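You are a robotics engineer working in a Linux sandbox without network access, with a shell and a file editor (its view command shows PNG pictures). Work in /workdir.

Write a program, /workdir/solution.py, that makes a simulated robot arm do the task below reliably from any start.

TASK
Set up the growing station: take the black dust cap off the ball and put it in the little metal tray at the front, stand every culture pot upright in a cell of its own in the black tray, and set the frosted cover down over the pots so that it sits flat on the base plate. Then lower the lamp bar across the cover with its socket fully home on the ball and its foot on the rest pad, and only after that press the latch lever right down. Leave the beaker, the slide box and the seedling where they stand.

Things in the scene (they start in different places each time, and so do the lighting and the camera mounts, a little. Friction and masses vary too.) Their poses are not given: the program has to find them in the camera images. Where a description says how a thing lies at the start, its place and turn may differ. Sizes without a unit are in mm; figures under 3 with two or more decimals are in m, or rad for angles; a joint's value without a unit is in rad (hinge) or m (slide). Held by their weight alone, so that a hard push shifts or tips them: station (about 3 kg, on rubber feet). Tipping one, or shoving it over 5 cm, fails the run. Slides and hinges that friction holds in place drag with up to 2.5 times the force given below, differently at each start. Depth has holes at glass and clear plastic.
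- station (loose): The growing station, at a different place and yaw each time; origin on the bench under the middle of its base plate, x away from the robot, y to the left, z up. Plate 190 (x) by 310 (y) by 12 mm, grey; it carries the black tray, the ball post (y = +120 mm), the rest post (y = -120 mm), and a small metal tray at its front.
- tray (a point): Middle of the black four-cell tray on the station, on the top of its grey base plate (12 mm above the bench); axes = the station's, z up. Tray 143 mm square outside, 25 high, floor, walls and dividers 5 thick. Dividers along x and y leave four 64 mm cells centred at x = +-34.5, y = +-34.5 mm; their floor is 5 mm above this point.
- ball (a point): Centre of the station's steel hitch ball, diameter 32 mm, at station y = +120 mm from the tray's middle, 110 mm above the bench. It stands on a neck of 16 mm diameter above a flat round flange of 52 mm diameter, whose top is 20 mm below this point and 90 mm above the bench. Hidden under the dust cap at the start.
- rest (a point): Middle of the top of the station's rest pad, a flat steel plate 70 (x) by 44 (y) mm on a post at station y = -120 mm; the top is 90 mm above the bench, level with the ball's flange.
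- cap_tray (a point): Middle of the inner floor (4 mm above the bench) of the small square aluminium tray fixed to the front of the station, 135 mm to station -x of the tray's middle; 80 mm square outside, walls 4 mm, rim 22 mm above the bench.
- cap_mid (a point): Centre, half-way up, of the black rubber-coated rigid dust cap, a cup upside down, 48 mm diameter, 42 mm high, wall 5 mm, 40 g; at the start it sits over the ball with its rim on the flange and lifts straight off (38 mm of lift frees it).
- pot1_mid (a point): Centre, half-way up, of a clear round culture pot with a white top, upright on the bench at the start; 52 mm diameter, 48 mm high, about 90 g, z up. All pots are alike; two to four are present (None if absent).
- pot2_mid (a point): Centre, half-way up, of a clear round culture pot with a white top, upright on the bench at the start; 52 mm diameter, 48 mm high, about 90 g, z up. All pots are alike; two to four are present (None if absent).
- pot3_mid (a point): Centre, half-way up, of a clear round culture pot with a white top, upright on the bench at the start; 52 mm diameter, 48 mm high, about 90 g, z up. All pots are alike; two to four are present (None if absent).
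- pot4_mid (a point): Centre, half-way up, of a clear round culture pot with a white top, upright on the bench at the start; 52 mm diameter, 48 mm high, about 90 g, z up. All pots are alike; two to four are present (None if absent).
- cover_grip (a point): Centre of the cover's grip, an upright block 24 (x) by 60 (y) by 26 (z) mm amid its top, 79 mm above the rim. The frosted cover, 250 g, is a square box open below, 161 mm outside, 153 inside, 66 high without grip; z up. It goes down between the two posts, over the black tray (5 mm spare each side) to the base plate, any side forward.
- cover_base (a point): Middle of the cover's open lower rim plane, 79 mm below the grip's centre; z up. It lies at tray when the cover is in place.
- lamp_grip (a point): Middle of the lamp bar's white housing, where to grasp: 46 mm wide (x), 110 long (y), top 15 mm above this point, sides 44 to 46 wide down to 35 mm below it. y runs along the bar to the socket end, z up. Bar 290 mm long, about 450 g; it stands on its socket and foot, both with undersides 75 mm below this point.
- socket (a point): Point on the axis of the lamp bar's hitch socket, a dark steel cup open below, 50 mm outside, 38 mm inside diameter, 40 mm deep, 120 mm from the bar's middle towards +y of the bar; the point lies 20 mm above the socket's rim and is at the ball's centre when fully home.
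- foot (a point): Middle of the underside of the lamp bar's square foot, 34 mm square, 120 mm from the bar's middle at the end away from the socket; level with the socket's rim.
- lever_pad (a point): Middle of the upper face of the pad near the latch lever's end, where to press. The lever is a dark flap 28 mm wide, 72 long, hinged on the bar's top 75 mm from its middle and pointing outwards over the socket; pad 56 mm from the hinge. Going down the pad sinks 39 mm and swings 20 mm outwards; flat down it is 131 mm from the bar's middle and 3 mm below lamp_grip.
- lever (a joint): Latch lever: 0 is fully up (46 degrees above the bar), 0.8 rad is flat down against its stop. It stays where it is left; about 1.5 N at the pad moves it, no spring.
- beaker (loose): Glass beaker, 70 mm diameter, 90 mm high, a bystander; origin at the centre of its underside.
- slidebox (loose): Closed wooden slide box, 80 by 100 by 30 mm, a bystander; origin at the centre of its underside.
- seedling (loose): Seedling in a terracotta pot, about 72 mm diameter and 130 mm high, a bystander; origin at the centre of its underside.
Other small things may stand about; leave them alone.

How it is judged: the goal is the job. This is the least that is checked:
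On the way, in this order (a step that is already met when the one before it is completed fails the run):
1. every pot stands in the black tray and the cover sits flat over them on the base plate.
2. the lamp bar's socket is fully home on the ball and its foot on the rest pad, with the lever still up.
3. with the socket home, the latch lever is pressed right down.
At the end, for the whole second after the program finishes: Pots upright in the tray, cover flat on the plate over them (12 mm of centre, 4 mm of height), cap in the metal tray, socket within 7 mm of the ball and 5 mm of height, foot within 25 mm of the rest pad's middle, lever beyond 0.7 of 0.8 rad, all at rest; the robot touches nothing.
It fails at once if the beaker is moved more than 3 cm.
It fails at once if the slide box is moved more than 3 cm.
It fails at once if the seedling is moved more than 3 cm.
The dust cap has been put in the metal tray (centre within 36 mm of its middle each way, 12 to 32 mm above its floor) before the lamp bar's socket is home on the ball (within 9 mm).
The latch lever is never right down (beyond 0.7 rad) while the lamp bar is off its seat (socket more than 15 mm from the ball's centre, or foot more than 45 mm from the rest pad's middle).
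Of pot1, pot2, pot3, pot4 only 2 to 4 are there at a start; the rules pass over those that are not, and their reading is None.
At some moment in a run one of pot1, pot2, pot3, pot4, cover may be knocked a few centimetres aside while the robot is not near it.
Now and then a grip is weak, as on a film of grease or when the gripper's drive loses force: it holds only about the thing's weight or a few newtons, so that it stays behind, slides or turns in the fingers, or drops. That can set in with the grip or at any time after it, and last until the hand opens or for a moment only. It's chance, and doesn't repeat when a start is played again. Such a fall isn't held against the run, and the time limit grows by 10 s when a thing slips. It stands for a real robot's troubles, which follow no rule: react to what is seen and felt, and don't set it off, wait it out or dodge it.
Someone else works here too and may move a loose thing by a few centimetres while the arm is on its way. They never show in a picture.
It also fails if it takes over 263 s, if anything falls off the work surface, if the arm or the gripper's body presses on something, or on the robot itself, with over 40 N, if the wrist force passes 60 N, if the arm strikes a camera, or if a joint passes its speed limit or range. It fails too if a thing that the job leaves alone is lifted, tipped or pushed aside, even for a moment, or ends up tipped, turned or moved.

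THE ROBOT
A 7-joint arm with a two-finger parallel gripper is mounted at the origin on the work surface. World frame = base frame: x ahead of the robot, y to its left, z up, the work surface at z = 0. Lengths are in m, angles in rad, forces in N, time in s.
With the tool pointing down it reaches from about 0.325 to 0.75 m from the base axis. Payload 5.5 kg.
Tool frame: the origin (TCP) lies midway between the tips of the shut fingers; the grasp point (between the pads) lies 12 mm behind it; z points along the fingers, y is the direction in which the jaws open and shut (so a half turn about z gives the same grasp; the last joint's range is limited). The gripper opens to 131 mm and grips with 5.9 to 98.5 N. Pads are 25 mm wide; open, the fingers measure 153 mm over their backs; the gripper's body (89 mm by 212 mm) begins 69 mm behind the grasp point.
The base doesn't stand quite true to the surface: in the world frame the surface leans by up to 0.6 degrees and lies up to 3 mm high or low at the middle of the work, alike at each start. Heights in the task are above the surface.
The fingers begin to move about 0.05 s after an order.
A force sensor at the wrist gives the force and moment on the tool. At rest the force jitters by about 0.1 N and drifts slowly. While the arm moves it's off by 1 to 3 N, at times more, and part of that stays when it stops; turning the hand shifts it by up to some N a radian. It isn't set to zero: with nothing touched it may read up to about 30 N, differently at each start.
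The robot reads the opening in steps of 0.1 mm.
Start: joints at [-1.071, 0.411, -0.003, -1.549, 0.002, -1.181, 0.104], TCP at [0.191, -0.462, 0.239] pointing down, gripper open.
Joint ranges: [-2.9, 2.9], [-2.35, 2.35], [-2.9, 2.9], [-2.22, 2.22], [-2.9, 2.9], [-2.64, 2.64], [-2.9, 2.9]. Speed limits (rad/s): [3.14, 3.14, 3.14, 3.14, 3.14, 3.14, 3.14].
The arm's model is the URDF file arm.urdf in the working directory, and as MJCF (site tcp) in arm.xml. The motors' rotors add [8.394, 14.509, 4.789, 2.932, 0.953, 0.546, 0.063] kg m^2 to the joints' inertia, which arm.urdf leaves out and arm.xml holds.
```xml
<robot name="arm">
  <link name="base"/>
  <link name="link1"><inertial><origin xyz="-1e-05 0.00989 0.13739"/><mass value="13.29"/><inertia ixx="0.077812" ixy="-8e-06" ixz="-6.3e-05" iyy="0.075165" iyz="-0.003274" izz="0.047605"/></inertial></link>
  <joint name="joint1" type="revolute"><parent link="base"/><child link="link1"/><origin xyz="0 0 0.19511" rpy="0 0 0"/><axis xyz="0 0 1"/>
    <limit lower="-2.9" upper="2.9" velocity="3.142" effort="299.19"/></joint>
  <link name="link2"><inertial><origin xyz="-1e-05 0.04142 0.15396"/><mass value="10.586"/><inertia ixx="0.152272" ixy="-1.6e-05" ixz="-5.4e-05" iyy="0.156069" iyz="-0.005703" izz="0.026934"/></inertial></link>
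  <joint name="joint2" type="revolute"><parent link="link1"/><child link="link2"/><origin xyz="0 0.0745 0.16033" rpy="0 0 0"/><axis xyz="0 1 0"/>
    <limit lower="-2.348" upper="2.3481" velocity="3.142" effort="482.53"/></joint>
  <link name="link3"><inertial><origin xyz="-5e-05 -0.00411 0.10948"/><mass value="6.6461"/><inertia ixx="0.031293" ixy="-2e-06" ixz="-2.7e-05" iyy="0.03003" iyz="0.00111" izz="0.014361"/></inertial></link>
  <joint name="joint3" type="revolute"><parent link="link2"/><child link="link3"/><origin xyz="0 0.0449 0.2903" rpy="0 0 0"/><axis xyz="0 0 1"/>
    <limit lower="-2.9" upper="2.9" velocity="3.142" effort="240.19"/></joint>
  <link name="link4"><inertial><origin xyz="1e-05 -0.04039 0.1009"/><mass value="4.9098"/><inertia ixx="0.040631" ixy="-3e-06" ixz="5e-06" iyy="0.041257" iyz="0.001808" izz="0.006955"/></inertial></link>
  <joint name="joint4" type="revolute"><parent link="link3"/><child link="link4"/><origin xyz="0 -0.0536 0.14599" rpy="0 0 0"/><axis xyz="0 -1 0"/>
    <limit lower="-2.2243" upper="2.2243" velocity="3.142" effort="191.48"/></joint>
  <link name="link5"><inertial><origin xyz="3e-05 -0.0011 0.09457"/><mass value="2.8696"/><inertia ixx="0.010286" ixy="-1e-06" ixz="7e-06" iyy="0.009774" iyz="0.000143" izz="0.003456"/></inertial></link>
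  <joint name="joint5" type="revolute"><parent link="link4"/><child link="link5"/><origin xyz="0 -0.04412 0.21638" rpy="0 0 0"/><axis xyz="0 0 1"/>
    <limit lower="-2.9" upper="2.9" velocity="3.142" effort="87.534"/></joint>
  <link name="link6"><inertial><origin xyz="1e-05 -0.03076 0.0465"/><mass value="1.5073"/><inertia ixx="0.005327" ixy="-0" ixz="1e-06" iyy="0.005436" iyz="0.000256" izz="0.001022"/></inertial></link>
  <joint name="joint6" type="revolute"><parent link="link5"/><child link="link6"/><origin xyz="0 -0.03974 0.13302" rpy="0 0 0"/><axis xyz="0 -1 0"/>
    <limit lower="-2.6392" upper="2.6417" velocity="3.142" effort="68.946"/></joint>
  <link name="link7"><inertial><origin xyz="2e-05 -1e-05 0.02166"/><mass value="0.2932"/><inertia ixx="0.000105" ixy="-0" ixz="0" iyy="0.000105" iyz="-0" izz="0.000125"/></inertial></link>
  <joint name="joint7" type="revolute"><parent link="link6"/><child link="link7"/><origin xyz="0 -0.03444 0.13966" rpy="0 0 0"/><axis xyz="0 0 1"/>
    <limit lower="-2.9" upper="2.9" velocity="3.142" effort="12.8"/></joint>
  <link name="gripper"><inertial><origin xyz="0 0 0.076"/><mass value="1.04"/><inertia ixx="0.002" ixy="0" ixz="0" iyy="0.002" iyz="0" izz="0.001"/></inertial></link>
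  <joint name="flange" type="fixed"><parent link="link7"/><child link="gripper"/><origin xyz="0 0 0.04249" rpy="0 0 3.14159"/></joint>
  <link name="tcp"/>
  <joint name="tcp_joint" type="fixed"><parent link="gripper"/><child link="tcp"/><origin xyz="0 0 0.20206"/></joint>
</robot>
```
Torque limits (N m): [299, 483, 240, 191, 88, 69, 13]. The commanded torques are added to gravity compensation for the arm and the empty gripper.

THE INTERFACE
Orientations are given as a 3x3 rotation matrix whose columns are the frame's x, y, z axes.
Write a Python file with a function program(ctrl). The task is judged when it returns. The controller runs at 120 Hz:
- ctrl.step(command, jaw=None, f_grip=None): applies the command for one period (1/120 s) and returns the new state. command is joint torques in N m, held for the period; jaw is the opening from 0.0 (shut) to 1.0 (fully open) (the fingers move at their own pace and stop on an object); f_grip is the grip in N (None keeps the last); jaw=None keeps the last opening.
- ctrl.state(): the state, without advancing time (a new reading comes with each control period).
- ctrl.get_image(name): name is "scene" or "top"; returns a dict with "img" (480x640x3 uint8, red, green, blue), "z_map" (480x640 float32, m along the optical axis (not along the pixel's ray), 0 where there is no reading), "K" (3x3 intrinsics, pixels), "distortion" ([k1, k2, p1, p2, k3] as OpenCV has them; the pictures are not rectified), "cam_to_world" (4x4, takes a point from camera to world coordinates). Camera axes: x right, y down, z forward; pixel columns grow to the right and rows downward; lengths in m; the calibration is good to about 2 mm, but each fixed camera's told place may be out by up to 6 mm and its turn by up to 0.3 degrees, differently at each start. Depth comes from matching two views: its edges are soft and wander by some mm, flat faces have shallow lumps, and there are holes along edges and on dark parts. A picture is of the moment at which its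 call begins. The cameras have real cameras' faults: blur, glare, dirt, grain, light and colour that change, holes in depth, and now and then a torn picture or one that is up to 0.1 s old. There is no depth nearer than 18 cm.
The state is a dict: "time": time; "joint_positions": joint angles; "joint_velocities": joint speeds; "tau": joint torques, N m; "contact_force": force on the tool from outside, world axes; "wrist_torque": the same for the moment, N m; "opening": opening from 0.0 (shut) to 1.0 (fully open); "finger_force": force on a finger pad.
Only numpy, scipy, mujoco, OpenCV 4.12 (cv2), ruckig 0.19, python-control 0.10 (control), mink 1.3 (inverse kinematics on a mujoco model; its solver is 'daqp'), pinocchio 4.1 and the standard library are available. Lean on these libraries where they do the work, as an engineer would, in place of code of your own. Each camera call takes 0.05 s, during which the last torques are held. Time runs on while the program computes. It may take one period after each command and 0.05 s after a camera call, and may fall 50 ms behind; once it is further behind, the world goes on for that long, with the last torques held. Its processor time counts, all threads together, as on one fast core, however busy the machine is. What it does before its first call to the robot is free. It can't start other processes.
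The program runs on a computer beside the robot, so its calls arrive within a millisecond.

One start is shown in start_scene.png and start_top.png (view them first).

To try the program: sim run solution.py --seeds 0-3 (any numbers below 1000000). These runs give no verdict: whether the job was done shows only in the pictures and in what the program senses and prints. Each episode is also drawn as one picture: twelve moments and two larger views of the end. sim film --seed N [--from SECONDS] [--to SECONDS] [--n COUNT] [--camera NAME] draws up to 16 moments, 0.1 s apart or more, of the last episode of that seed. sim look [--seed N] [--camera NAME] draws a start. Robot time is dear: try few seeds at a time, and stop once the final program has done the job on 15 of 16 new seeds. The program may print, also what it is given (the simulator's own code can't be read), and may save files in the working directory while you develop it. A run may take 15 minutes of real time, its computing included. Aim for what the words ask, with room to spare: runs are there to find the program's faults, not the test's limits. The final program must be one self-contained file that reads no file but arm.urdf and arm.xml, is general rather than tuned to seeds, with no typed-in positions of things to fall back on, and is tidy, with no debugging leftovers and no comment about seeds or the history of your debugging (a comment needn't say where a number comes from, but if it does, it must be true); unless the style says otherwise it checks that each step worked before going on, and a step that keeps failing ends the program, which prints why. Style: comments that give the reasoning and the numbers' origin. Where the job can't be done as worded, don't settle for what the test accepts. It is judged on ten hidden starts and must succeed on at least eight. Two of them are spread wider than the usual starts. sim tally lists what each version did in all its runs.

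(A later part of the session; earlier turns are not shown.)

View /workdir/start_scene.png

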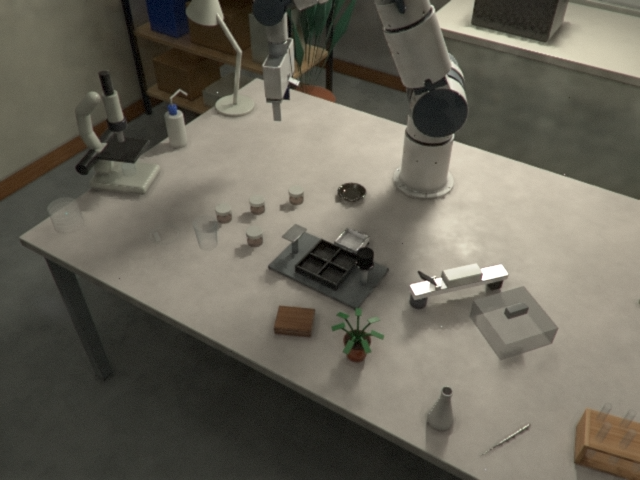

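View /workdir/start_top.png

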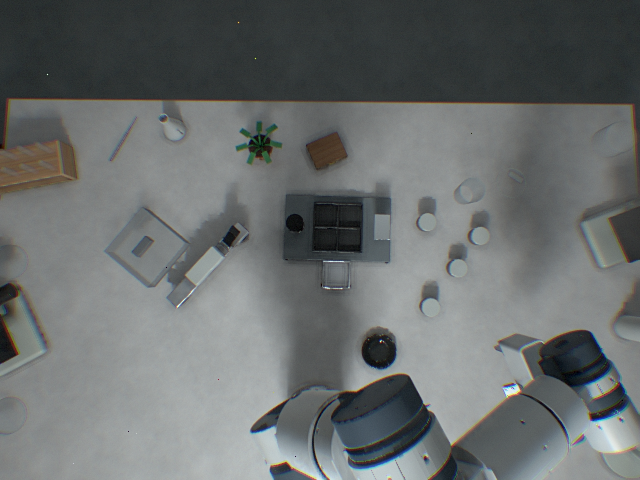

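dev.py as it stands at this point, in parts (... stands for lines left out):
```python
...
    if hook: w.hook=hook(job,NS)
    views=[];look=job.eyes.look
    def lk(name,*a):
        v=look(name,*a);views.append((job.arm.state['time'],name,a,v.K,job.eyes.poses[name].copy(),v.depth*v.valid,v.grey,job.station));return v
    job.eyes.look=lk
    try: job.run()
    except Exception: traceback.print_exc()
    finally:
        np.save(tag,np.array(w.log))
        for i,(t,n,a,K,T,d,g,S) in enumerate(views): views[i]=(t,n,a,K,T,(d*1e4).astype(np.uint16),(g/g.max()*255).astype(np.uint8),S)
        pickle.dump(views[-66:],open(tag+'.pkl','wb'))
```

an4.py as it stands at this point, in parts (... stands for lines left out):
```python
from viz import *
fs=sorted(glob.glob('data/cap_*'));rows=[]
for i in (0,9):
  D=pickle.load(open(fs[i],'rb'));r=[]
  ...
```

```bash
cd /workdir; cp solution.py v1.py; python3 - <<'E'
s=open('v1.py').read()
def cut(a,b,new):
    global s
    i=s.index(a);j=s.index(b,i) if b else len(s)
    s=s[:i]+new+s[j:]
def rep(a,b):
    global s
    assert s.count(a)==1,(a,s.count(a));s=s.replace(a,b)

rep('''from collections import Counter
''','''from collections import Counter
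from itertools import product
''')
cut('BODY_RISE =','\n\nclass Retry','''
# The hand as boxes (centre, half size) in its own frame.  The body starts 81 mm above the
# fingertips; the finger carriages under it, the bracket on its side and the wrist are
# estimated from the camera pictures.
BODY_RISE = 72 * MM
HAND_BOXES = np.array([[[0, 0, 136], [45, 106, 64]], [[-72, 0, 155], [28, 45, 35]],
                       [[0, 0, 260], [45, 45, 60]], [[0, 0, 385], [110, 110, 65]]]) * MM
''')
rep('''class GiveUp(''','''class WeakGrip(Retry):
    """The fingers have lost their force."""


class GiveUp(''')
rep('''def wrap(angle''','''def inverse(T):
    return np.linalg.inv(T)


def wrap(angle''')
s=s.replace('np.linalg.inv(T), points','inverse(T), points').replace('np.linalg.inv(plane_frame','inverse(plane_frame').replace('np.linalg.inv(self.bench)','inverse(self.bench)')
rep('''def __init__(self, geoms, spacing, frame=""):
        self.model = mujoco.MjModel.from_xml_string(
            f"<mujoco><worldbody><frame {frame}>{geoms}</frame></worldbody></mujoco>")
''','''def __init__(self, name, geoms, spacing):
        self.name = name
        self.model = mujoco.MjModel.from_xml_string(f"<mujoco><worldbody>{geoms}</worldbody></mujoco>")
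''')
rep('''        self.corners = np''','''        self.middle = (self.low + self.high) / 2
        self.corners = np''')
cut("# The beam's height","\n\n# ------",'''# The posts, the pad's thickness, the lid's depth and the bar's beam are read off the camera pictures.
STATION = Shape("station", box(190, 310, 0, 12) + box(143, 143, 12, 17) + walls((-69, 0, 69), 143, 5, 17, 37)
                + box(70, 44, 84, 90, y=-120) + cylinder(20, 12, 84, y=-120)
                + box(80, 80, 0, 4, x=-135) + walls((-38, 38), 80, 4, 4, 22, x=-135), 14)
BALL_POST = Shape("ball post", cylinder(20, 12, 100, y=120) + cylinder(52, 84, 90, y=120)
                  + '<geom size="0.016" pos="0 0.12 0.11"/>', 6)
POT = Shape("pot", cylinder(51, 0, 38, clear=True) + cylinder(52, 38, 48), 6)
CAP = Shape("cap", cylinder(48, 0, 42), 6)
CUP = Shape("cap", cylinder(48, 37, 42) + "".join(   # the same, hollow, for when it has fallen over
    f'<frame euler="0 0 {turn}">{box(13, 5, 0, 37, y=21.5)}</frame>' for turn in range(0, 360, 30)), 6)
COVER = Shape("cover", box(161, 161, 0, 66, clear=True) + box(24, 60, 66, 92), 6)
BAR = Shape("lamp bar", box(44, 290, 40, 60) + box(46, 110, 60, 90) + cylinder(50, 0, 40, y=120)
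            + box(34, 34, 0, 40, y=-120) + box(28, 72, 90, 98, y=100, roll=46), 8)
''')
rep('''        self.grey = rectified_sum([cv2.cvtColor(f["img"], cv2.COLOR_RGB2GRAY) for f in frames])
''','')
cut('    def window(self','    def work_points','''    def window(self, points, margin=5):
        r, c = self.pixels(points)
        return np.s_[max(r.min() - margin, 0):r.max() + margin + 1, max(c.min() - margin, 0):c.max() + margin + 1]

    def render(self, shape, T, window):
        rays = self.rays[window]
        depth, clear = shape.cast(T, self.eye, rays.reshape(-1, 3))
        return depth.reshape(rays.shape[:2]), clear.reshape(rays.shape[:2])

    def draw(self, things, window, behind=None):
        """Depth and holes that things [(shape, pose)] would give before the bench or another drawing."""
        depth, clear = behind or (-self.eye[2] / self.rays[window][..., 2], np.zeros_like(self.valid[window]))
        for shape, T in things:
            own_depth, own_clear = self.render(shape, T, window)
            depth, clear = np.minimum(own_depth, depth), np.where(own_depth < depth, own_clear, clear)
        return depth, clear

''')
cut('SLIDE, PLANAR','class Eyes','''SLIDE, PLANAR, FREE = (0, 1), (0, 1, 3), range(6)   # which arguments of pose() a fit may change


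class Fitter:
    """Compares a model, drawn as the cameras would see it, with what they saw round some points."""

    def __init__(self, views, shape, around, backdrop=(), blur=1.0):
        """The depth cameras blur by about one pixel; more blur gives the fit a wider reach."""
        self.shape, self.blur = shape, blur
        windows = [(view, view.window(around)) for view in views]
        self.parts = [(view, w, view.draw(backdrop, w)) for view, w in windows]
        self.seen = self.flat(i for v, w in windows for i in self.soft(v.depth[w], ~v.valid[w], v.valid[w]))
        self.usable = self.flat(i for v, w in windows for i in (v.valid[w], np.ones_like(v.valid[w])))

    @staticmethod
    def flat(images):
        return np.concatenate([image.ravel() for image in images])

    def soft(self, depth, holes, measured=None):
        def blurred(image, sigma):
            return cv2.GaussianBlur(image.astype(np.float32), (0, 0), sigma)

        if measured is None:
            return blurred(depth, self.blur), blurred(holes, self.blur)
        more = np.sqrt(max(self.blur ** 2 - 1, 0.01))
        return blurred(depth, more) / (blurred(measured, more) + 1e-9), blurred(holes, self.blur)

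    def drawn(self, T):
        things = [] if T is None else [(self.shape, T)]
        return [i for view, w, behind in self.parts for i in self.soft(*view.draw(things, w, behind))]

    def misfit(self, T):
        """Roughly the number of pixels that disagree; T = None leaves the model out."""
        images = self.drawn(T)
        scale = self.flat(np.full(i.shape, 0.5 if k % 2 else 12 * MM) for k, i in enumerate(images))
        error = ((self.seen - self.flat(images)) / scale) ** 2
        return self.usable @ (error / (1 + error))

    def refine(self, T, free, rounds=6):
        """Robust Gauss-Newton steps."""
        # Each probing step moves the model's outline by about half a blur width.
        lever = max(self.shape.high[:2].max() / 2, 25 * MM)
        steps = np.diag([1, 1, 1] + [1 / lever] * 3)[list(free)] * 1.5 * MM * self.blur
        centre = pose(*self.shape.middle)

        def nudged(step):
            return T @ centre @ pose(*step) @ inverse(centre)

        for i in range(rounds):
            images = self.drawn(T)
            # Edges wander by some 0.7 pixel, so steep places are trusted less than flat ones.
            noise = self.blur * self.flat(np.hypot(0.15 if k % 2 else 3 * MM, 0.7 * np.hypot(*np.gradient(image)))
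                                          for k, image in enumerate(images))
            if i % 2 == 0:
                J = np.array([self.flat(self.drawn(nudged(s))) - self.flat(self.drawn(nudged(-s))) for s in steps]) / 2
            residual = (self.seen - self.flat(images)) / noise
            A = J / noise
            weighted = A * (self.usable / (1 + (residual / 2.5) ** 2))
            move = np.linalg.solve(weighted @ A.T + np.eye(len(steps)), weighted @ residual)
            T = nudged(np.clip(move, -4, 4) @ steps)
        return T


def fit(views, shape, T, free=PLANAR, backdrop=()):
    return Fitter(views, shape, apply(T, shape.corners), backdrop).refine(T, free)


''')
cut('def score(view','def find_station','')
rep('''def search(view''','''def score(view, shape, T):
    return agreement(view, shape, apply(T, shape.probes))


def search(view''')
cut('def find_station','class Survey','''def find_station(top):
    T = search(top, STATION, flat_points(top, REST[2], 2), np.radians(np.arange(0, 360, 4)), REST)
    if T is None or score(top, STATION, T) < 0.6:
        raise Retry("the station is not to be seen")
    return T


''')
cut('    def is_dark','    def others','''    def pots(self, base):
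        """Upright pots: lids of the right size on a body that gives no depth."""
        def clear_bodied(T):
            window = self.scene.window(apply(T, POT.corners))
            depth, clear = self.scene.render(POT, T, window)
            return np.mean(abs(self.scene.depth[window] - depth)[clear] < 15 * MM) < 0.4

        return [T for T in self.discs(POT, base) if clear_bodied(T)]

    def standing(self, shape, face, base, turn, backdrop=()):
        """Pose of a thing that stands level at height `base`, its top face `face` above that; or None."""
        T = search(self.top, shape, flat_points(self.top, base + face, 2),
                   np.radians(np.arange(0, turn, 6)), (0, 0, face))
        if T is None or score(self.top, shape, T) < 0.6:
            return None
        T = fit(self.views, shape, T, PLANAR, backdrop)
        # Set free, the model must stay put: what rides on an edge is 12 mm or more higher there.
        reach = 0.8 * shape.high[1]
        ends = [[0, reach, 0], [0, -reach, 0]] + ([[reach, 0, 0], [-reach, 0, 0]] if shape is COVER else [])
        rise = apply(fit(self.views, shape, T, FREE, backdrop), ends)[:, 2] - base
        print("   standing", shape.name, base, score(self.top, shape, T), rise * 1e3)
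        return T if score(self.top, shape, T) > 0.75 and abs(rise).max() < 7 * MM else None

    def unexplained(self, things):
        """Pixels of the top view that are higher or clearer than the known things account for."""
        top, whole, spread = self.top, np.s_[:, :], np.ones((5, 5), np.uint8)
        depth, clear = top.draw([], whole)
        work = in_reach(top.eye + top.rays * depth[..., None], 0.1)
        for shape, T in things:
            w = top.window(apply(T, shape.corners))
            depth[w], clear[w] = top.draw([(shape, T)], w, (depth[w], clear[w]))
        odd = np.where(top.valid, top.depth < cv2.erode(depth, spread) - 10 * MM,
                       cv2.dilate(clear.astype(np.uint8), spread) == 0)
        odd = cv2.morphologyEx((odd & work).astype(np.uint8), cv2.MORPH_CLOSE, np.ones((3, 3)))
        return cv2.morphologyEx(odd, cv2.MORPH_OPEN, np.ones((3, 3)))

    def fallen(self, shape, known, clutter):
        """Pose of a thing that may lie anyhow: try many attitudes on each unexplained patch."""
        count, labels, stats, _ = cv2.connectedComponentsWithStats(self.unexplained(known) & (clutter == 0))
        pixel = self.top.eye[2] / self.top.K[0, 0]
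        area = np.prod((shape.high - shape.low)[:2]) / pixel ** 2
        sizes = stats[1:, cv2.CC_STAT_AREA] / area
        best, found = 0.3 * area, None
        for label in sorted(1 + np.flatnonzero(sizes > 0.2), key=lambda k: abs(np.log(sizes[k - 1])))[:3]:
            rays = self.top.rays[labels == label].astype(float)
            rays /= -rays[:, 2:]
            along = np.linalg.eigh(np.cov(rays[:, :2].T))[1][:, 1]
            middles = [self.top.eye + rays.mean(0) * (self.top.eye[2] - z) for z in np.arange(25, 170, 20) * MM]
            starts = [[pose(*middle, np.arctan2(along[1], along[0]) + np.pi / 2) @ pose(0, 0, 0, *angles)
                       @ pose(*-shape.middle) for middle in middles] for angles in attitudes(shape)]
            around = np.vstack([apply(T, shape.corners) for row in starts for T in (row[0], row[-1])])
            coarse, fine = (Fitter(self.views, shape, around, known, blur) for blur in (2.5, 1.0))
            starts = sorted((min(((coarse.misfit(T), k, T) for T in row), key=lambda s: s[0])
                             for k, row in enumerate(starts)), key=lambda s: s[0])
            poses = sorted((coarse.refine(T, FREE, 4) for *_, T in starts[:6]), key=fine.misfit)
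            T = min((fine.refine(coarse.refine(T, FREE, 4), FREE) for T in poses[:2]), key=fine.misfit)
            gain = fine.misfit(None) - fine.misfit(T)
            print("   fallen", shape.name, sizes[label - 1], gain / area, T[:3, 3], T[:3, 2])
            if gain > best:
                best, found = gain, T
        return found

''')
rep('''class Survey:''','''def attitudes(shape):
    """(yaw, pitch, roll) to try for a fallen thing, relative to its patch's long axis."""
    if shape is BAR:
        angles = product((0, 180), (0, 45, -45, 90, -90, 180), (0, 25, -25))
    elif shape is COVER:
        angles = product(range(0, 180, 20), (0, 25, -25), (0, 25, -25))
    else:
        angles = [(0, 0, 0), (0, 180, 0), *product(range(0, 360, 45), (35, 90, 135), (0,))]
    return np.radians(list(angles))


class Survey:''')
cut('    def others','# -------------------------------------------------------------','''    def others(self, shape, T):
        """Obstacle points that do not belong to the thing at T (with 13 mm for blurred edges)."""
        if shape in (COVER, BAR):
            return self.obstacles[~shape.covers(T, self.obstacles, 13 * MM)]
        radius = 39 * MM if lean(T) < 0.1 else 44 * MM
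        return self.obstacles[np.hypot(*(self.obstacles - apply(T, shape.middle))[:, :2].T) > radius]

    def has_moved(self, shape, T, now):
        """Does the scene camera now see past the place where the thing was?"""
        window = now.window(apply(T, shape.corners))
        depth, _ = now.render(shape, T, window)
        inside = cv2.erode(np.isfinite(depth).astype(np.uint8), np.ones((3, 3))) > 0
        before = np.where(self.scene.valid[window], self.scene.depth[window], depth)
        past = now.valid[window] & (now.depth[window] > before + 22 * MM)
        print("   vacated", past[inside].sum(), 8 + 0.008 * inside.sum())
        return past[inside].sum() > 8 + 0.008 * inside.sum()   # above what edge noise gives


''')
rep('''so all angles are zero-mean with the
    fingers pointing down;''','''so pitch and roll are zero with the
    fingers pointing down;''')
cut('''        for _ in range(2):
            T = self.tool(q)''','''        qd = (q - self.q) / DT''','''        low, high = (self.model.jnt_range + [0.03, -0.03]).T
        for _ in range(2):
            T = self.tool(q)
            mujoco.mj_jacSite(self.model, self.data, J[:3], J[3:], 0)
            error = np.r_[goal[:3, 3] - T[:3, 3], cv2.Rodrigues(goal[:3, :3] @ T[:3, :3].T)[0].ravel()]
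            # Near the base the elbow runs out of range; the hand then leans rather than miss its place.
            A, b = (J[:, self.SOLVED].T * self.WEIGHTS).T, error * self.WEIGHTS
            step = np.linalg.solve(A.T @ A + 1e-6 * np.eye(6), A.T @ b)
            room = low[self.SOLVED] - q[self.SOLVED], high[self.SOLVED] - q[self.SOLVED]
            if (step < room[0]).any() or (step > room[1]).any():
                step = lsq_linear(A, b, room, "bvls").x
            q[self.SOLVED] += step
''')
rep('''    FLIP =''','''    WEIGHTS = np.array([1, 1, 1, 0.05, 0.05, 0.05])   # position before orientation
    FLIP =''')
rep('from scipy.spatial import cK','from scipy.optimize import lsq_linear\nfrom scipy.spatial import cK')
rep('''        self.jaw, self.grip, self.held_width = 1.0, 30.0, None
''','''        self.jaw, self.grip, self.held_width, self.grip_was_firm = 1.0, 30.0, None, False
''')
rep('''    # -- motions
''','''    def weak(self):
        return self.state["finger_force"] < 0.7 * self.grip

    def trouble(self, jolt):
        if self.dropped():
            return Retry("it fell out of the hand")
        if self.grip_was_firm and self.weak():
            self.grip_was_firm = False
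            return WeakGrip("the grip has gone weak")
        return Retry("the hand bumped into something") if jolt > 14 else None   # free moves show up to 8 N

    # -- motions
''')
rep("Brakes and raises Retry if the load is lost or the hand runs into something.","Brakes and raises Retry if the grip fails or the hand runs into something.")
cut('''            bumped = np''','''    def move_z''','''            if trouble is None:
                trouble = self.trouble(np.linalg.norm(self.force - usual))
                if trouble is not None:
                    plan.control_interface = ruckig.ControlInterface.Velocity
                    # A load that is sliding out would be flung by hard braking upwards.
                    plan.max_acceleration, plan.max_jerk = list(limits * 6), list(limits * 150)
        if trouble is not None:
            raise trouble

''')
s=s.replace("                    # A load that is sliding out would be flung by hard braking upwards.\n","")
rep('''        self.jaw, self.held_width = float(np.clip(width / self.STROKE, 0, 1)), None
''','''        self.jaw = float(np.clip(width / self.STROKE, 0, 1))
        self.held_width, self.grip_was_firm = None, False
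''')
cut('    def grasp(','    def feel_middle','''    def grasp(self, width, force):
        """Close gently, so that the thing slides to the middle, then squeeze.

        A grip that the pads report as weak is opened and taken afresh.
        """
        for _ in range(3):
            self.grip = 12.0
            self.ease_jaws(width - 4 * MM, 0.08)
            self.set_jaws(0)
            self.settle_jaws()
            self.grip = force
            self.wait(0.25)
            if abs(self.opening - width) > 4 * MM:
                raise Retry(f"the fingers closed to {self.opening / MM:.0f} mm, not {width / MM:.0f}")
            if not self.weak():
                self.held_width, self.grip_was_firm = self.opening, True
                return
            self.say("  the grip is weak; taking it afresh")
            self.release(12 * MM)
        raise Retry("no firm grip")

    def release(self, spare):
        self.ease_jaws(self.opening + spare, 0.06)
        self.wait(0.15)

''')
rep('''    # -- kinematics
''','''    def say(self, text):
        print(f"{self.state['time']:6.1f} s  {text}")

    # -- kinematics
''')
rep('''        print("   feel", spare * 1e3, self.felt, self.state["finger_force"])
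''','')
cut('class Job:',None,open('/dev/stdin').read() if 0 else '@@JOB@@')
open('head.py','w').write(s.replace('@@JOB@@',''))
E
cat > job.py <<'E'
def room(H, opening, obstacles):
    """Least distance from the hand at pose H to any obstacle point (negative if inside)."""
    p = apply(inverse(H), obstacles)
    p = p[np.linalg.norm(p - [0, 0, 0.2], axis=1) < 0.35]
    # Fingers are 25 mm wide and 11 thick; the box is 8 mm longer for errors in height.
    fingers = [[0, 0, 36 * MM], [12.5 * MM, opening / 2 + 11 * MM, 44 * MM]]
    least = 1.0
    for centre, half in (fingers, *HAND_BOXES):
        out = abs(p - centre) - half
        if centre[2] < BODY_RISE:   # what is lower than the fingertips is not in their way
            out = out[out[:, 2] < 0, :2]
        least = min(least, (np.linalg.norm(np.maximum(out, 0), axis=1) + np.minimum(out.max(1), 0)).min(initial=1))
    return least


class Load:
    """A thing in the hand: how it is held, where it came from and what else is on the bench."""

    def __init__(self, shape, T, hand, obstacles):
        self.shape, self.origin, self.obstacles = shape, hand.copy(), obstacles
        self.in_hand = inverse(pose(*hand)) @ T
        self.radius = np.hypot(*shape.high[:2]) + 15 * MM

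    def hang(self, pitch=0.0, roll=0.0):
        """How far it reaches below the fingertips."""
        return -apply(pose(pitch=pitch, roll=roll) @ self.in_hand, self.shape.corners)[:, 2].min()


class Job:
    MAX_TRIES = 5   # at any one step

    def __init__(self, ctrl):
        self.arm = Arm(ctrl)
        self.eyes = Eyes(self.arm)
        self.say = self.arm.say
        self.survey = self.clutter = None
        self.station = self.station_seen = None   # as best known, and as the cameras show it
        self.rest_felt, self.ball_felt, self.lever_felt = None, False, False
        self.pot_count = 0
        self.side = np.sign(self.arm.target[1])   # where to park

    def run(self):
        tries, blind = Counter(), 0
        self.arm.set_jaws(60 * MM)
        while True:
            try:
                blind += 1
                self.park()
                if not self.eyes.poses:
                    self.eyes.calibrate()
                self.survey = Survey(self.eyes.look("top"), self.eyes.look("scene"))
                step = self.next_step()
                if step is None:
                    return
                name, action, *arguments = step
                tries[name], blind = tries[name] + 1, 0
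                if tries[name] > self.MAX_TRIES:
                    raise GiveUp(f"could not {name} in {self.MAX_TRIES} tries")
                self.say(name)
                action(*arguments)
            except Retry as reason:
                self.say(f"  {reason}")
                if blind >= self.MAX_TRIES:
                    raise GiveUp(reason)
                self.back_off()

    def back_off(self):
        """Let go and get clear, whatever went wrong."""
        if self.arm.jaw == 0:
            self.arm.release(12 * MM)
        try:
            self.arm.move_z(max(self.arm.target[2], 0.23), 0.6)
        except Retry as reason:
            raise GiveUp(f"cannot back off: {reason}")

    def park(self):
        """Abreast of the base the arm hides nothing of the work from either camera."""
        arm, place = self.arm, np.array([0.02, self.side * 0.37, 0.23])
        if gap(arm.target, place) > 5 * MM:
            height = self.clear_height(place, 65 * MM, self.survey.obstacles) if self.survey else place[2]
            arm.travel(place, arm.wrist_angle(place, 0) - 0.5 * arm.q[6], height)

    # -- reading the state of the job

    def on_station(self, T):
        """Position of a thing in the station's frame."""
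        return apply(inverse(self.station), T[:3, 3])

    def track_station(self):
        """Keep the pose that was felt unless the cameras show that the station has moved."""
        top = self.survey.top
        seen = find_station(top)
        if self.station is not None and score(top, STATION, seen) < score(top, STATION, self.station_seen) + 0.05:
            seen = self.station_seen
        seen = fit(self.survey.views, STATION, seen)
        if self.station is not None:
            if max(gap(apply(seen, p), apply(self.station_seen, p)) for p in (BALL, REST)) < 5 * MM:
                return
            self.say("  the station has moved")
        self.station = self.station_seen = seen
        self.rest_felt, self.ball_felt = None, False

    def cap_in_tray(self):
        """Something of the cap's size stands or lies in the metal tray, and not on its rim."""
        p = apply(inverse(self.station), self.survey.obstacles) - CAP_TRAY
        p = p[(abs(p[:, :2]).max(1) < 38 * MM) & (p[:, 2] > 22 * MM)]
        print("   cap in tray", len(p), *((p[:, :2].mean(0) * 1e3, np.percentile(p[:, 2], 90)) if len(p) else ()))
        return len(p) > 50 and abs(p[:, :2].mean(0)).max() < 18 * MM and np.percentile(p[:, 2], 90) < 54 * MM

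    def lever_looks_down(self, bar):
        """The pad lies 18 mm below the housing's top when down, and 39 mm higher when up."""
        top = self.survey.top
        pad, housing = (np.nanmedian(top.height[top.pixels(apply(bar, grid([-6 * MM, 0, 6 * MM], ys * MM, z * MM)))])
                        for ys, z in ((np.arange(112, 132, 3), 72), (np.arange(0, 45, 5), 90)))
        print("   lever seen", (housing - pad) * 1e3)
        return not housing - pad < 10 * MM

    def next_step(self):
        """(name, action, arguments...) of the first thing left to do; None when all is done."""
        survey = self.survey
        if self.clutter is None:
            self.track_station()

        def station():
            return [(STATION, self.station), (BALL_POST, self.station)]

        def fallen(shape, known):
            T = None if self.clutter is None else survey.fallen(shape, known, self.clutter)
            if T is None:
                raise Retry(f"a {shape.name} is not to be seen")
            return T

        # The big things come first, as they may hide the rest.
        bar = survey.standing(BAR, 90 * MM, 0, 360)
        if bar is None:
            bar = survey.standing(BAR, 90 * MM, REST[2], 360, station() + [(COVER, self.station @ pose(z=PLATE))])
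            if bar is not None:
                # Level and this near, the socket can only be round the ball.
                socket, foot = (self.on_station(bar @ pose(y=y)) for y in (BALL[1], REST[1]))
                print("   socket", socket * 1e3, foot * 1e3)
                if gap(socket, BALL) < 9 * MM and gap(foot, REST) < 18 * MM:
                    if self.lever_felt and self.lever_looks_down(bar):
                        return None
                    return "press the lever", self.press_lever, bar
                return "take the lamp bar off", self.set_right, BAR, bar
        cover = survey.standing(COVER, 92 * MM, PLATE, 180, station())
        covered = cover is not None and gap(self.on_station(cover), (0, 0)) < 10 * MM
        if not covered:
            cover = survey.standing(COVER, 92 * MM, 0, 180)
        if bar is not None and cover is not None:
            self.track_station()
        if cover is not None:
            survey.obstacles = np.vstack([survey.obstacles, apply(cover, COVER.probes)])

        loose = [T for T in survey.pots(0) if gap(self.on_station(T), CAP_TRAY) > 40 * MM]
        placed = [T for T in survey.pots(CELL_FLOOR) if min(gap(self.on_station(T), c) for c in CELLS) < 10 * MM]
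        cap = next((T for T in survey.discs(CAP, REST[2]) if gap(self.on_station(T), BALL) < 12 * MM), None)
        cap_done = cap is None and self.cap_in_tray()
        print("   pots", [(self.on_station(T)[:2] * 1e3).round(1) for T in placed], len(loose))
        known = station() + [(POT, T) for T in loose + placed] + [
            (shape, T) for shape, T in ((BAR, bar), (COVER, cover), (CAP, cap)) if T is not None]
        if cap_done:
            known.append((CAP, self.station @ pose(*CAP_TRAY)))
        if bar is None:
            seated = [(COVER, self.station @ pose(z=PLATE))] if cover is None else []
            return "right the lamp bar", self.set_right, BAR, fallen(BAR, known + seated)
        if cover is None:
            return "right the cover", self.set_right, COVER, fallen(COVER, known)
        if cap is None and not cap_done:
            return "fetch the cap", self.fetch_cap, fallen(CUP, known)
        if self.clutter is None:   # all else that stands about at the start is to be left alone
            self.clutter = cv2.dilate(survey.unexplained(known), np.ones((5, 5)))
        if not covered:
            self.pot_count = min(max(self.pot_count, len(placed) + len(loose)), len(CELLS))

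        if self.rest_felt is None:
            return "feel for the rest pad", self.feel_rest
        if cap is not None:
            return "move the cap", self.move_cap, cap
        if not self.ball_felt:
            return "feel for the ball", self.feel_ball
        self.side = np.sign((loose[0] if len(loose) > 1 else bar)[1, 3])
        if covered:
            if loose:
                return "take the cover off", self.set_right, COVER, cover
            return "put the lamp bar on", self.move_bar, bar
        if len(placed) + len(loose) < self.pot_count:
            return f"right pot {len(placed) + 1}", self.set_right, POT, fallen(POT, known)
        if len(placed) < self.pot_count:
            return f"put pot {len(placed) + 1} in", self.move_pot, loose, placed
        return "put the cover on", self.move_cover, cover

    # -- getting about

    def clear_height(self, goal, radius, obstacles):
        """Height that clears by 22 mm everything within `radius` of the way from here to `goal`."""
        ends = np.array([self.arm.target[:2], goal[:2]])
        r, angle = (np.linspace(*a, 60) for a in (np.hypot(*ends.T), np.arctan2(ends[:, 1], ends[:, 0])))
        distance, _ = cKDTree(np.c_[r * np.cos(angle), r * np.sin(angle)]).query(
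            obstacles[:, :2], distance_upper_bound=0.2)
        under_load = obstacles[distance < radius, 2].max(initial=0)
        under_body = obstacles[distance < 0.125, 2].max(initial=0) - BODY_RISE
        return max(under_load, under_body) + 22 * MM

    def go(self, point, yaw):
        self.arm.travel(point, yaw, self.clear_height(point, 80 * MM, self.survey.obstacles))

    def roomiest(self, point, yaws, width, obstacles):
        """(merit, yaw, spare opening) of the best grasp from above.

        Room counts up to 25 mm; then a wide opening, which forgives more, and a small turn.
        """
        near = obstacles[np.hypot(*(obstacles - point)[:, :2].T) < 0.17]
        return max((min(room(pose(*point, yaw), width + spare, near), 25 * MM) + spare / 4
                    - 1 * MM * abs(self.arm.wrist_angle(point, yaw)), yaw, spare)
                   for yaw in (self.arm.nearest_yaw(point, yaw) for yaw in yaws) for spare in (26 * MM, 14 * MM))

    # -- finding the station by touch

    def feel_rest(self):
        """Touch the rest pad's top and ends: the cameras alone may be 10 mm out."""
        arm, pad = self.arm, apply(self.station, REST)
        arm.set_jaws(0)
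        self.go(pad + [0, 0, 14 * MM], arm.nearest_yaw(pad, heading(self.station) + np.pi / 2))
        if not arm.lower(pad[2] - 14 * MM, 0.012, 3.0):
            raise Retry("the rest pad is not where it was seen")
        arm.set_bench(arm.bench @ pose(z=arm.hand()[2, 3] - pad[2]))
        arm.move_z(pad[2] + 6 * MM)
        arm.set_jaws(102 * MM)
        arm.settle_jaws()
        if arm.lower(pad[2] - 10 * MM, 0.03):
            raise Retry("a finger landed on the rest pad")
        middle = arm.feel_middle(70 * MM)
        arm.move_z(pad[2] + 25 * MM)
        across = self.station[:3, 0]
        self.correct(across * ((middle - pad) @ across))
        self.rest_felt = apply(self.station, REST)

    def feel_ball(self):
        """Pinch the ball both ways; with the rest pad that fixes the station's place and turn."""
        arm, ball = self.arm, apply(self.station, BALL)
        arm.set_jaws(62 * MM)
        # Along the station first, as the rest pad has told nothing of that direction.
        yaw = arm.nearest_yaw(ball, heading(self.station))
        self.go(ball + [0, 0, 24 * MM], yaw)
        if arm.lower(ball[2] - 10 * MM, 0.04):
            raise Retry("a finger landed on the ball")
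        middle = arm.feel_middle(32 * MM)
        arm.set_jaws(56 * MM)
        arm.move(middle, yaw + np.copysign(np.pi / 2, arm.q[6]))
        middle = arm.feel_middle(32 * MM)
        arm.move_z(ball[2] + 35 * MM)
        along = middle - self.rest_felt
        felt = pose(*middle[:2], 0, np.arctan2(along[1], along[0]) - np.pi / 2) @ pose(y=-BALL[1])
        self.correct(felt[:3, 3] - self.station[:3, 3])
        self.station, self.ball_felt = felt, True

    def correct(self, offset):
        """Shift the cameras, and the station as they saw it, onto what was felt."""
        print("   correct", offset * 1e3)
        self.eyes.shift(offset)
        self.station, self.station_seen = (pose(*offset[:2]) @ T for T in (self.station, self.station_seen))

    # -- picking and placing

    def pick(self, shape, T, hand, depth, width, force, spare):
        """Grasp the thing at T with the hand at `hand`, its fingertips `depth` below the top."""
        arm, hand = self.arm, np.r_[hand, 0.0, 0.0][:6]
        point, up = hand[:3], pose(*hand)[:3, 2]
        arm.set_jaws(width + spare)
        # From 55 mm up the fingers do not yet hide it from the scene camera: a last look.
        self.go(point + up * (depth + 55 * MM), hand[3])
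        if self.survey.has_moved(shape, T, self.eyes.look("scene", 2)):
            raise Retry(f"the {shape.name} has been moved")
        arm.move(point + up * (depth + 10 * MM), *hand[3:])
        if arm.lower(point[2], 0.04):
            if arm.hand()[2, 3] > point[2] + 6 * MM:
                raise Retry("a finger landed on something")
            arm.move(arm.hand()[:3, 3] + up * 2 * MM, *hand[3:])
        arm.grasp(width, force)
        return Load(shape, T, arm.target, self.survey.others(shape, T))

    def carry(self, load, point, yaw, speed=0.75):
        """Bring the fingertips to `point`, the load first going straight up."""
        height = self.clear_height(point, load.radius, load.obstacles) + max(load.hang(), load.hang(*load.origin[4:]))
        if gap(self.arm.target, load.origin) < 2 * MM:
            height = max(height, load.origin[2] + 50 * MM)   # the cap needs 38 mm to come free
        self.arm.travel(point, yaw, height, speed)

    def place(self, load, goal, yaw, entry, spare):
        """Put the load's underside down at `goal`; from `entry` above it, it can catch on an edge."""
        arm, point = self.arm, goal + [0, 0, load.hang()]
        over = point + [0, 0, entry + 8 * MM]
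        try:
            try:
                self.carry(load, over, yaw)
            except WeakGrip as reason:
                # Get it down by the shortest way: on to its goal if that is nearer than a free spot.
                if gap(self.free_spot(load), arm.target) < gap(goal, arm.target):
                    raise
                self.say(f"  {reason}; going on gently")
                if gap(goal, arm.target) < 1 * MM:
                    arm.move(over, yaw, speed=0.4)
                else:
                    self.carry(load, over, yaw, 0.5)
            if not arm.lower(point[2] - 7 * MM, 0.02):
                raise Retry("felt nothing to set it on")
            print("   touch", (arm.hand()[:3, 3] - point) * 1e3, arm.felt)
            if arm.hand()[2, 3] > point[2] + 4 * MM:
                arm.press(point[2] + 2 * MM, 8.0, 10.0)
                print("   press", (arm.hand()[:3, 3] - point) * 1e3, arm.felt)
            # Stopped a little high, it is home but has slid in the fingers.  Edges are at least 18 mm up.
            if arm.hand()[2, 3] > point[2] + 14 * MM:
                raise Retry("it does not go in")
        except Retry as reason:
            if arm.dropped():
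                raise
            self.say(f"  {reason}; setting it down")
            return self.set_down(load, self.free_spot(load))
        self.let_go(load, spare)

    def let_go(self, load, spare):
        arm = self.arm
        arm.release(spare)
        # Back out along the fingers, and rise over the thing's top.
        arm.move(arm.target[:3] + pose(*arm.target)[:3, 2] * 35 * MM, *arm.target[3:])
        if load.shape is BAR:   # its lever stands 33 mm over the housing
            arm.move_z(arm.target[2] + 45 * MM)

    def free_spot(self, load, pitch=0.0):
        """Nearest hand pose (x, y, z, yaw, pitch, roll) at which the load can be stood on the bench.

        A hand that has to lean does so across the arm's line, which the wrist can do at any reach.
        """
        arm = self.arm
        if pitch == 0 and gap(arm.target, load.origin) < 2 * MM and not load.astray:
            return load.origin
        arm.relax()
        spots = grid(np.arange(0.2, 0.7, 0.02), np.arange(-0.6, 0.6, 0.02))
        spots = np.vstack([arm.target[:3] * [1, 1, 0], spots])
        r = np.hypot(*spots[:, :2].T)
        spots = spots[(r > 0.42) & (r < (0.6 if abs(pitch) > 0.3 else 0.7))]
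        tree, z = cKDTree(load.obstacles[:, :2]), load.hang(pitch)
        outline = apply(pose(pitch=pitch) @ load.in_hand, np.vstack([load.shape.corners, load.shape.probes[::5]]))
        for spot in spots[np.argsort(np.hypot(*(spots - arm.target[:3])[:, :2].T))]:
            if abs(pitch) > 0.3:
                yaws = np.arctan2(spot[1], spot[0]) + np.array([-0.5, 0.5]) * np.pi
            else:
                yaws = arm.target[3] + np.array([0, 0.25, -0.25, 0.5, -0.5]) * np.pi
            for yaw in yaws[abs(arm.wrist_angle(spot, yaws)) < 2.6]:
                if (tree.query(apply(pose(*spot, yaw), outline)[:, :2])[0].min() > 25 * MM
                        and room(pose(*spot[:2], z, yaw, pitch), arm.opening + 26 * MM, load.obstacles) > 15 * MM):
                    return np.r_[spot[:2], z, yaw, pitch, 0]
        raise GiveUp(f"there is no room to set the {load.shape.name} down")

    def set_down(self, load, hand):
        arm = self.arm
        arm.grip_was_firm = False   # there is nothing better to do about a weak grip than this
        slack = 30 * MM             # the most it can have slid in the fingers
        if gap(arm.target, hand) > 2 * MM or abs(arm.target[3:] - hand[3:]).max() > 0.02:
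            self.carry(load, np.r_[hand[:2], max(hand[2], load.hang()) + slack + 20 * MM], hand[3], 0.6)
        arm.move([*hand[:2], min(arm.target[2], hand[2] + slack)], *hand[3:])
        arm.lower(hand[2] - 20 * MM, 0.025)
        # Loosely held, a thing that has touched down askew turns flat.
        arm.grip = 5.9
        arm.press(hand[2] - 3 * MM, 5.0, 1.0)
        self.let_go(load, 20 * MM)

    # -- the steps

    def move_cap(self, T):
        """The fingertips stay 22 mm up the cap, so that they stop above the metal tray's rim."""
        yaw = self.arm.nearest_yaw(T[:3, 3], heading(self.station) + np.pi / 2)
        load = self.pick(CAP, T, [*apply(T, [0, 0, 22 * MM]), yaw], 20 * MM, 48 * MM, 30, 26 * MM)
        self.place(load, apply(self.station, CAP_TRAY), yaw, 18 * MM, 10 * MM)

    def move_pot(self, loose, placed):
        """Take the pot with most room round it, by its upper half: a cell's walls are 20 mm high."""
        tips, yaws = [0, 0, 24 * MM], np.radians(np.arange(0, 180, 10))
        grasps = [self.roomiest(apply(T, tips), yaws, 52 * MM, self.survey.others(POT, T)) for T in loose]
        (_, yaw, spare), T = max(zip(grasps, loose), key=lambda pair: pair[0][0])
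        load = self.pick(POT, T, [*apply(T, tips), yaw], 24 * MM, 52 * MM, 35, spare)
        cell = next(c for c in CELLS if all(gap(self.on_station(P), c) > 30 * MM for P in placed))
        goal = apply(self.station, cell)
        # Jaws along the tray's diagonal pass between the neighbours and keep the body off the ball.
        yaw = self.arm.nearest_yaw(goal, heading(self.station) + np.arctan2(cell[1], cell[0]) + np.pi / 2)
        self.place(load, goal, yaw, 20 * MM, 14 * MM)

    def move_cover(self, T):
        """The pads square the cover up to the hand, so its yaw needs no further care."""
        yaw = self.arm.nearest_yaw(T[:3, 3], heading(T) + np.pi / 2)
        load = self.pick(COVER, T, [*apply(T, [0, 0, 70 * MM]), yaw], 22 * MM, 24 * MM, 60, 36 * MM)
        goal = apply(self.station, [0, 0, PLATE])
        self.place(load, goal, self.arm.nearest_yaw(goal, heading(self.station), np.pi / 2), 25 * MM, 24 * MM)

    def move_bar(self, T):
        """Of the two ways to hold it and to turn it, take the one farthest from the wrist's limits."""
        goal, angle = apply(self.station, [0, 0, REST[2]]), self.arm.wrist_angle
        yaws = wrap(heading(T) + np.pi / 2) + np.pi * np.arange(-2, 3)
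        turns = wrap(heading(self.station) - heading(T)) + 2 * np.pi * np.arange(-1, 2)
        yaw, turn = min(product(yaws, turns), key=lambda o: max(abs(angle(T[:3, 3], o[0])), abs(angle(goal, sum(o)))))
        load = self.pick(BAR, T, [*apply(T, [0, 0, 62 * MM]), yaw], 28 * MM, 46 * MM, 90, 30 * MM)
        self.place(load, goal, yaw + turn, 36 * MM, 24 * MM)   # the ball's top is 36 mm over the flange

    def press_lever(self, bar):
        """Follow the pad's arc with the outer edge of the shut fingers, then feel for the stop."""
        arm = self.arm
        along = bar[:3, 1]
        middle = apply(self.station, BALL * [1, 1, 0]) - along * BALL[1]

        def tips(angle):
            """The pad is 56 mm from the hinge and 4 mm off its line, and 72 mm up when flat."""
            rise = 0.8 - angle
            y = 75 * MM + 56 * MM * np.cos(rise) - 4 * MM * np.sin(rise)
            z = 68 * MM + 56 * MM * np.sin(rise) + 4 * MM * np.cos(rise)
            return middle + along * (y - 12.5 * MM) + [0, 0, REST[2] + z]

        arm.set_jaws(0)
        arm.grip = 40
        self.go(tips(0) + [0, 0, 6 * MM], arm.nearest_yaw(tips(0), heading(bar) + np.pi / 2))
        arm.lower(tips(0)[2], 0.02)
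        for angle in np.linspace(0, 0.95, round(2.8 / DT)):
            arm.servo([*tips(angle), *arm.target[3:]])
            if arm.felt[2] > 9:   # it takes at most 2.5 times 1.5 N to move
                break
        arm.press(tips(0.95)[2], 9.0, 0.6)
        # 0.1 rad short of the stop the pad would be 5.6 mm higher.
        self.lever_felt = arm.felt[2] > 4 and arm.hand()[2, 3] < tips(0.8)[2] + 2.5 * MM
        print("   lever", (arm.hand()[2, 3] - tips(0.8)[2]) * 1e3, arm.felt)
        arm.move_z(tips(0)[2])

    # -- after a fall

    def pick_round(self, shape, T, width):
        """Grasp a fallen pot or cap across its middle."""
        point, axis = apply(T, shape.middle), T[:3, 2]
        level = np.hypot(*axis[:2]) < 0.2
        yaws = np.radians(np.arange(0, 180, 10)) if level else [np.arctan2(axis[1], axis[0])]
        obstacles = self.survey.others(shape, T)
        # Deep enough for a good hold, but no deeper than there is room for.
        _, yaw, spare, tips = max(
            (*self.roomiest(tips, yaws, width, obstacles), tuple(tips))
            for tips in (point - [0, 0, depth * MM] for depth in ((0,) if level else (4, 9))))
        return np.r_[tips, yaw, 0, 0], spare

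    def fetch_cap(self, T):
        hand, spare = self.pick_round(CUP, T, 48 * MM)
        load = self.pick(CUP, T, hand, 35 * MM, 48 * MM, 30, spare)
        load.astray = True
        goal = apply(self.station, CAP_TRAY)
        self.place(load, goal, self.arm.nearest_yaw(goal, heading(self.station) + np.pi / 2), 24 * MM, 8 * MM)

    def set_right(self, shape, T):
        """Pick up a thing that lies anyhow and stand it on a free part of the bench.

        The hand takes it from above and then leans over, by up to 63 degrees, to bring it
        upright or near enough to fall that way.  An upturned pot needs two goes.
        """
        arm = self.arm
        if shape is POT:
            (hand, spare), width, force = self.pick_round(POT, T, 52 * MM), 52 * MM, 35
        else:
            if lean(T) < 0.9:
                axis, centre, width, spare = 0, 82 * MM if shape is COVER else 76 * MM, shape.grip_width, 36 * MM
            elif shape is BAR and lean(T) < 2.2:   # on its side: hold the housing by its ends
                axis, centre, width, spare = 1, 78 * MM, 110 * MM, 16 * MM
            else:
                raise GiveUp(f"the {shape.name} has turned over and cannot be grasped")
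            jaws, force = T[:3, axis], 70
            yaw = arm.nearest_yaw(T[:3, 3], np.arctan2(jaws[1], jaws[0]) + np.pi / 2)
            roll = np.arcsin(jaws[2]) * np.sign(jaws @ pose(yaw=yaw)[:3, 1])
            hand = np.r_[apply(T, [0, 0, centre]) - 9 * MM * pose(yaw=yaw, roll=roll)[:3, 2], yaw, 0, roll]
        # The bracket is on the hand's -x side; it must come to the top when the hand leans.
        if T[:3, 2] @ pose(*hand)[:3, 0] > 0.3:
            for yaw in hand[3] + np.array([-np.pi, np.pi]):
                if abs(arm.wrist_angle(hand, yaw)) < 2.8:
                    hand[3], hand[5] = yaw, -hand[5]
        load = self.pick(shape, T, hand, 35 * MM, width, force, spare)
        load.astray, arm.grip_was_firm = True, False
        up = load.in_hand[:3, 2]
        self.set_down(load, self.free_spot(load, np.clip(-np.arctan2(up[0], up[2]), -0.5, 1.1)))


def program(ctrl):
    job = Job(ctrl)
    try:
        job.run()
        job.say("done")
    except GiveUp as reason:
        job.say(f"stopped: {reason}")
E
python3 - <<'E'
j=open('/workdir/job.py').read()
j=j.replace('''        self.radius = np.hypot(*shape.high[:2]) + 15 * MM
''','''        self.radius = np.hypot(*shape.high[:2]) + 15 * MM
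        self.astray = False   # if so, where it came from is no place to put it back
''').replace('''axis, centre, width, spare = 0, 82 * MM if shape is COVER else 76 * MM, shape.grip_width, 36 * MM''','''axis, spare = 0, 36 * MM
                centre, width = (82 * MM, 24 * MM) if shape is COVER else (76 * MM, 46 * MM)''')
h=open('/workdir/head.py').read()
a=h.index('    def lower(self');b=h.index('    def press(self')
h=h[:a]+'''    def lower(self, z, speed, stop_force=4.0, along=(0, 0, 1)):
        """Go down to z, straight or `along` a line; stop early and return True on meeting something."""
        self.tare()
        v = 0.0
        while self.target[2] > z + 0.05 * MM:
            if self.felt[2] > stop_force or np.hypot(*self.felt[:2]) > 2 * stop_force:
                self.wait(DT)
                return True
            if self.dropped():
                raise Retry("it fell out of the hand")
            # 0.3 m/s^2 up and down: gentle enough not to show on the force sensor.
            v = min(v + 0.3 * DT, speed, np.sqrt(0.6 * (self.target[2] - z)))
            self.servo(self.target - np.r_[along, 0, 0, 0] * v * DT)
        return False

'''+h[b:]
j=j.replace("if arm.lower(point[2], 0.04):\n            if arm.hand()","if arm.lower(point[2], 0.04, along=up):\n            if arm.hand()")
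open('/workdir/solution.py','w').write(h+j)
E
python3 - <<'E'
s=open('/workdir/dev.py').read()
s=s.replace("v.depth*v.valid,v.grey,job.station","v.depth*v.valid,0,job.station").replace("(g/g.max()*255).astype(np.uint8)","0")
s=s.replace("try: job.run()","try: job.run();job.say('done')").replace("pickle.dump(views[-66:]","pickle.dump((views[-90:],job.clutter)")
open('/workdir/dev.py','w').write(s)
E
cat > off.py <<'E'
# offline: run next_step on the saved start captures
import pickle,glob,time,numpy as np
np.set_printoptions(precision=2,suppress=True)
from solution import *
class C:
    def __init__(s,D): s.D=D;s.i=0
    def state(s): return dict(time=0,joint_positions=np.array([-1.071,.411,0,-1.549,0,-1.181,.104]),joint_velocities=np.zeros(7),contact_force=np.zeros(3),opening=1,finger_force=0)
    def step(s,*a,**k): return s.state()
    def get_image(s,n): s.i+=1;return s.D[n][s.i%4]
for f in sorted(glob.glob('data/cap_*')):
    j=Job(C(pickle.load(open(f,'rb'))));t=time.process_time();j.eyes.calibrate();j.survey=Survey(j.eyes.look('top'),j.eyes.look('scene'))
    print(j.next_step()[0],j.pot_count,time.process_time()-t)
E
OMP_NUM_THREADS=1 python3 off.py
```

```text
   standing lamp bar 0 0.8730374381557245 [-2.46 -0.8 ]
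   standing cover 0 0.999122807017544 [-3.38 -0.95 -2.31 -2.02]
   pots [] 4
feel for the rest pad 4 1.300458115
   standing lamp bar 0 0.854723636382836 [-2.19 -0.64]
   standing cover 0 1.0 [-0.3  -1.43 -0.07 -1.65]
   pots [] 2
feel for the rest pad 2 1.1884653170000001
   standing lamp bar 0 0.8989191328353908 [-2.13  0.16]
   standing cover 0 0.9902585792030275 [-0.78  2.95  1.75  0.42]
   pots [] 3
feel for the rest pad 3 1.1857750050000004
   standing lamp bar 0 0.8749790758175278 [-2.96  0.61]
   standing cover 0 0.9947368421052633 [-1.23  1.73  0.38  0.12]
   pots [] 3
feel for the rest pad 3 1.1399620910000001
   standing lamp bar 0 0.8422515972082584 [-2.43 -0.37]
   standing cover 0 0.9864665056297364 [ 1.85 -0.31 -0.02  1.56]
   pots [] 2
feel for the rest pad 2 1.1519776039999998
   standing lamp bar 0 0.8924924411650796 [-2.21 -1.72]
   standing cover 0 0.9896920911750046 [ 0.21 -1.43 -0.07 -1.15]
   pots [] 2
feel for the rest pad 2 1.2059750099999995
   standing lamp bar 0 0.9115290790004464 [-1.92  1.31]
   standing cover 0 0.9973684210526317 [ 0.1  -0.03  1.31 -1.24]
   pots [] 4
feel for the rest pad 4 1.1727452569999999
   standing lamp bar 0 0.8294101406984263 [-0.84 -1.98]
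   standing cover 0 0.9983546310000979 [-2.26 -0.57 -1.09 -1.74]
   pots [] 3
feel for the rest pad 3 1.2510638790000002
   standing lamp bar 0 0.8898131277142405 [-1.74 -0.36]
   standing cover 0 0.9922178760141861 [-0.82 -0.67 -0.88 -0.61]
   pots [] 4
feel for the rest pad 4 1.1307244010000002
   standing lamp bar 0 0.8854994278332391 [-1.9  0.3]
   standing cover 0 0.9876083589436774 [-0.31  0.19 -0.34  0.22]
   pots [] 4
feel for the rest pad 4 1.1509941319999992
   standing lamp bar 0 0.8249641900770123 [-2.27 -1.63]
   standing cover 0 0.9982456140350878 [-0.73 -0.23 -0.78 -0.17]
   pots [] 2
feel for the rest pad 2 1.1646581569999999
   standing lamp bar 0 0.8872428833479601 [-0.66  0.89]
   standing cover 0 1.0 [-0.07  1.32  0.52  0.73]
   pots [] 3
feel for the rest pad 3 1.1991315310000008
```

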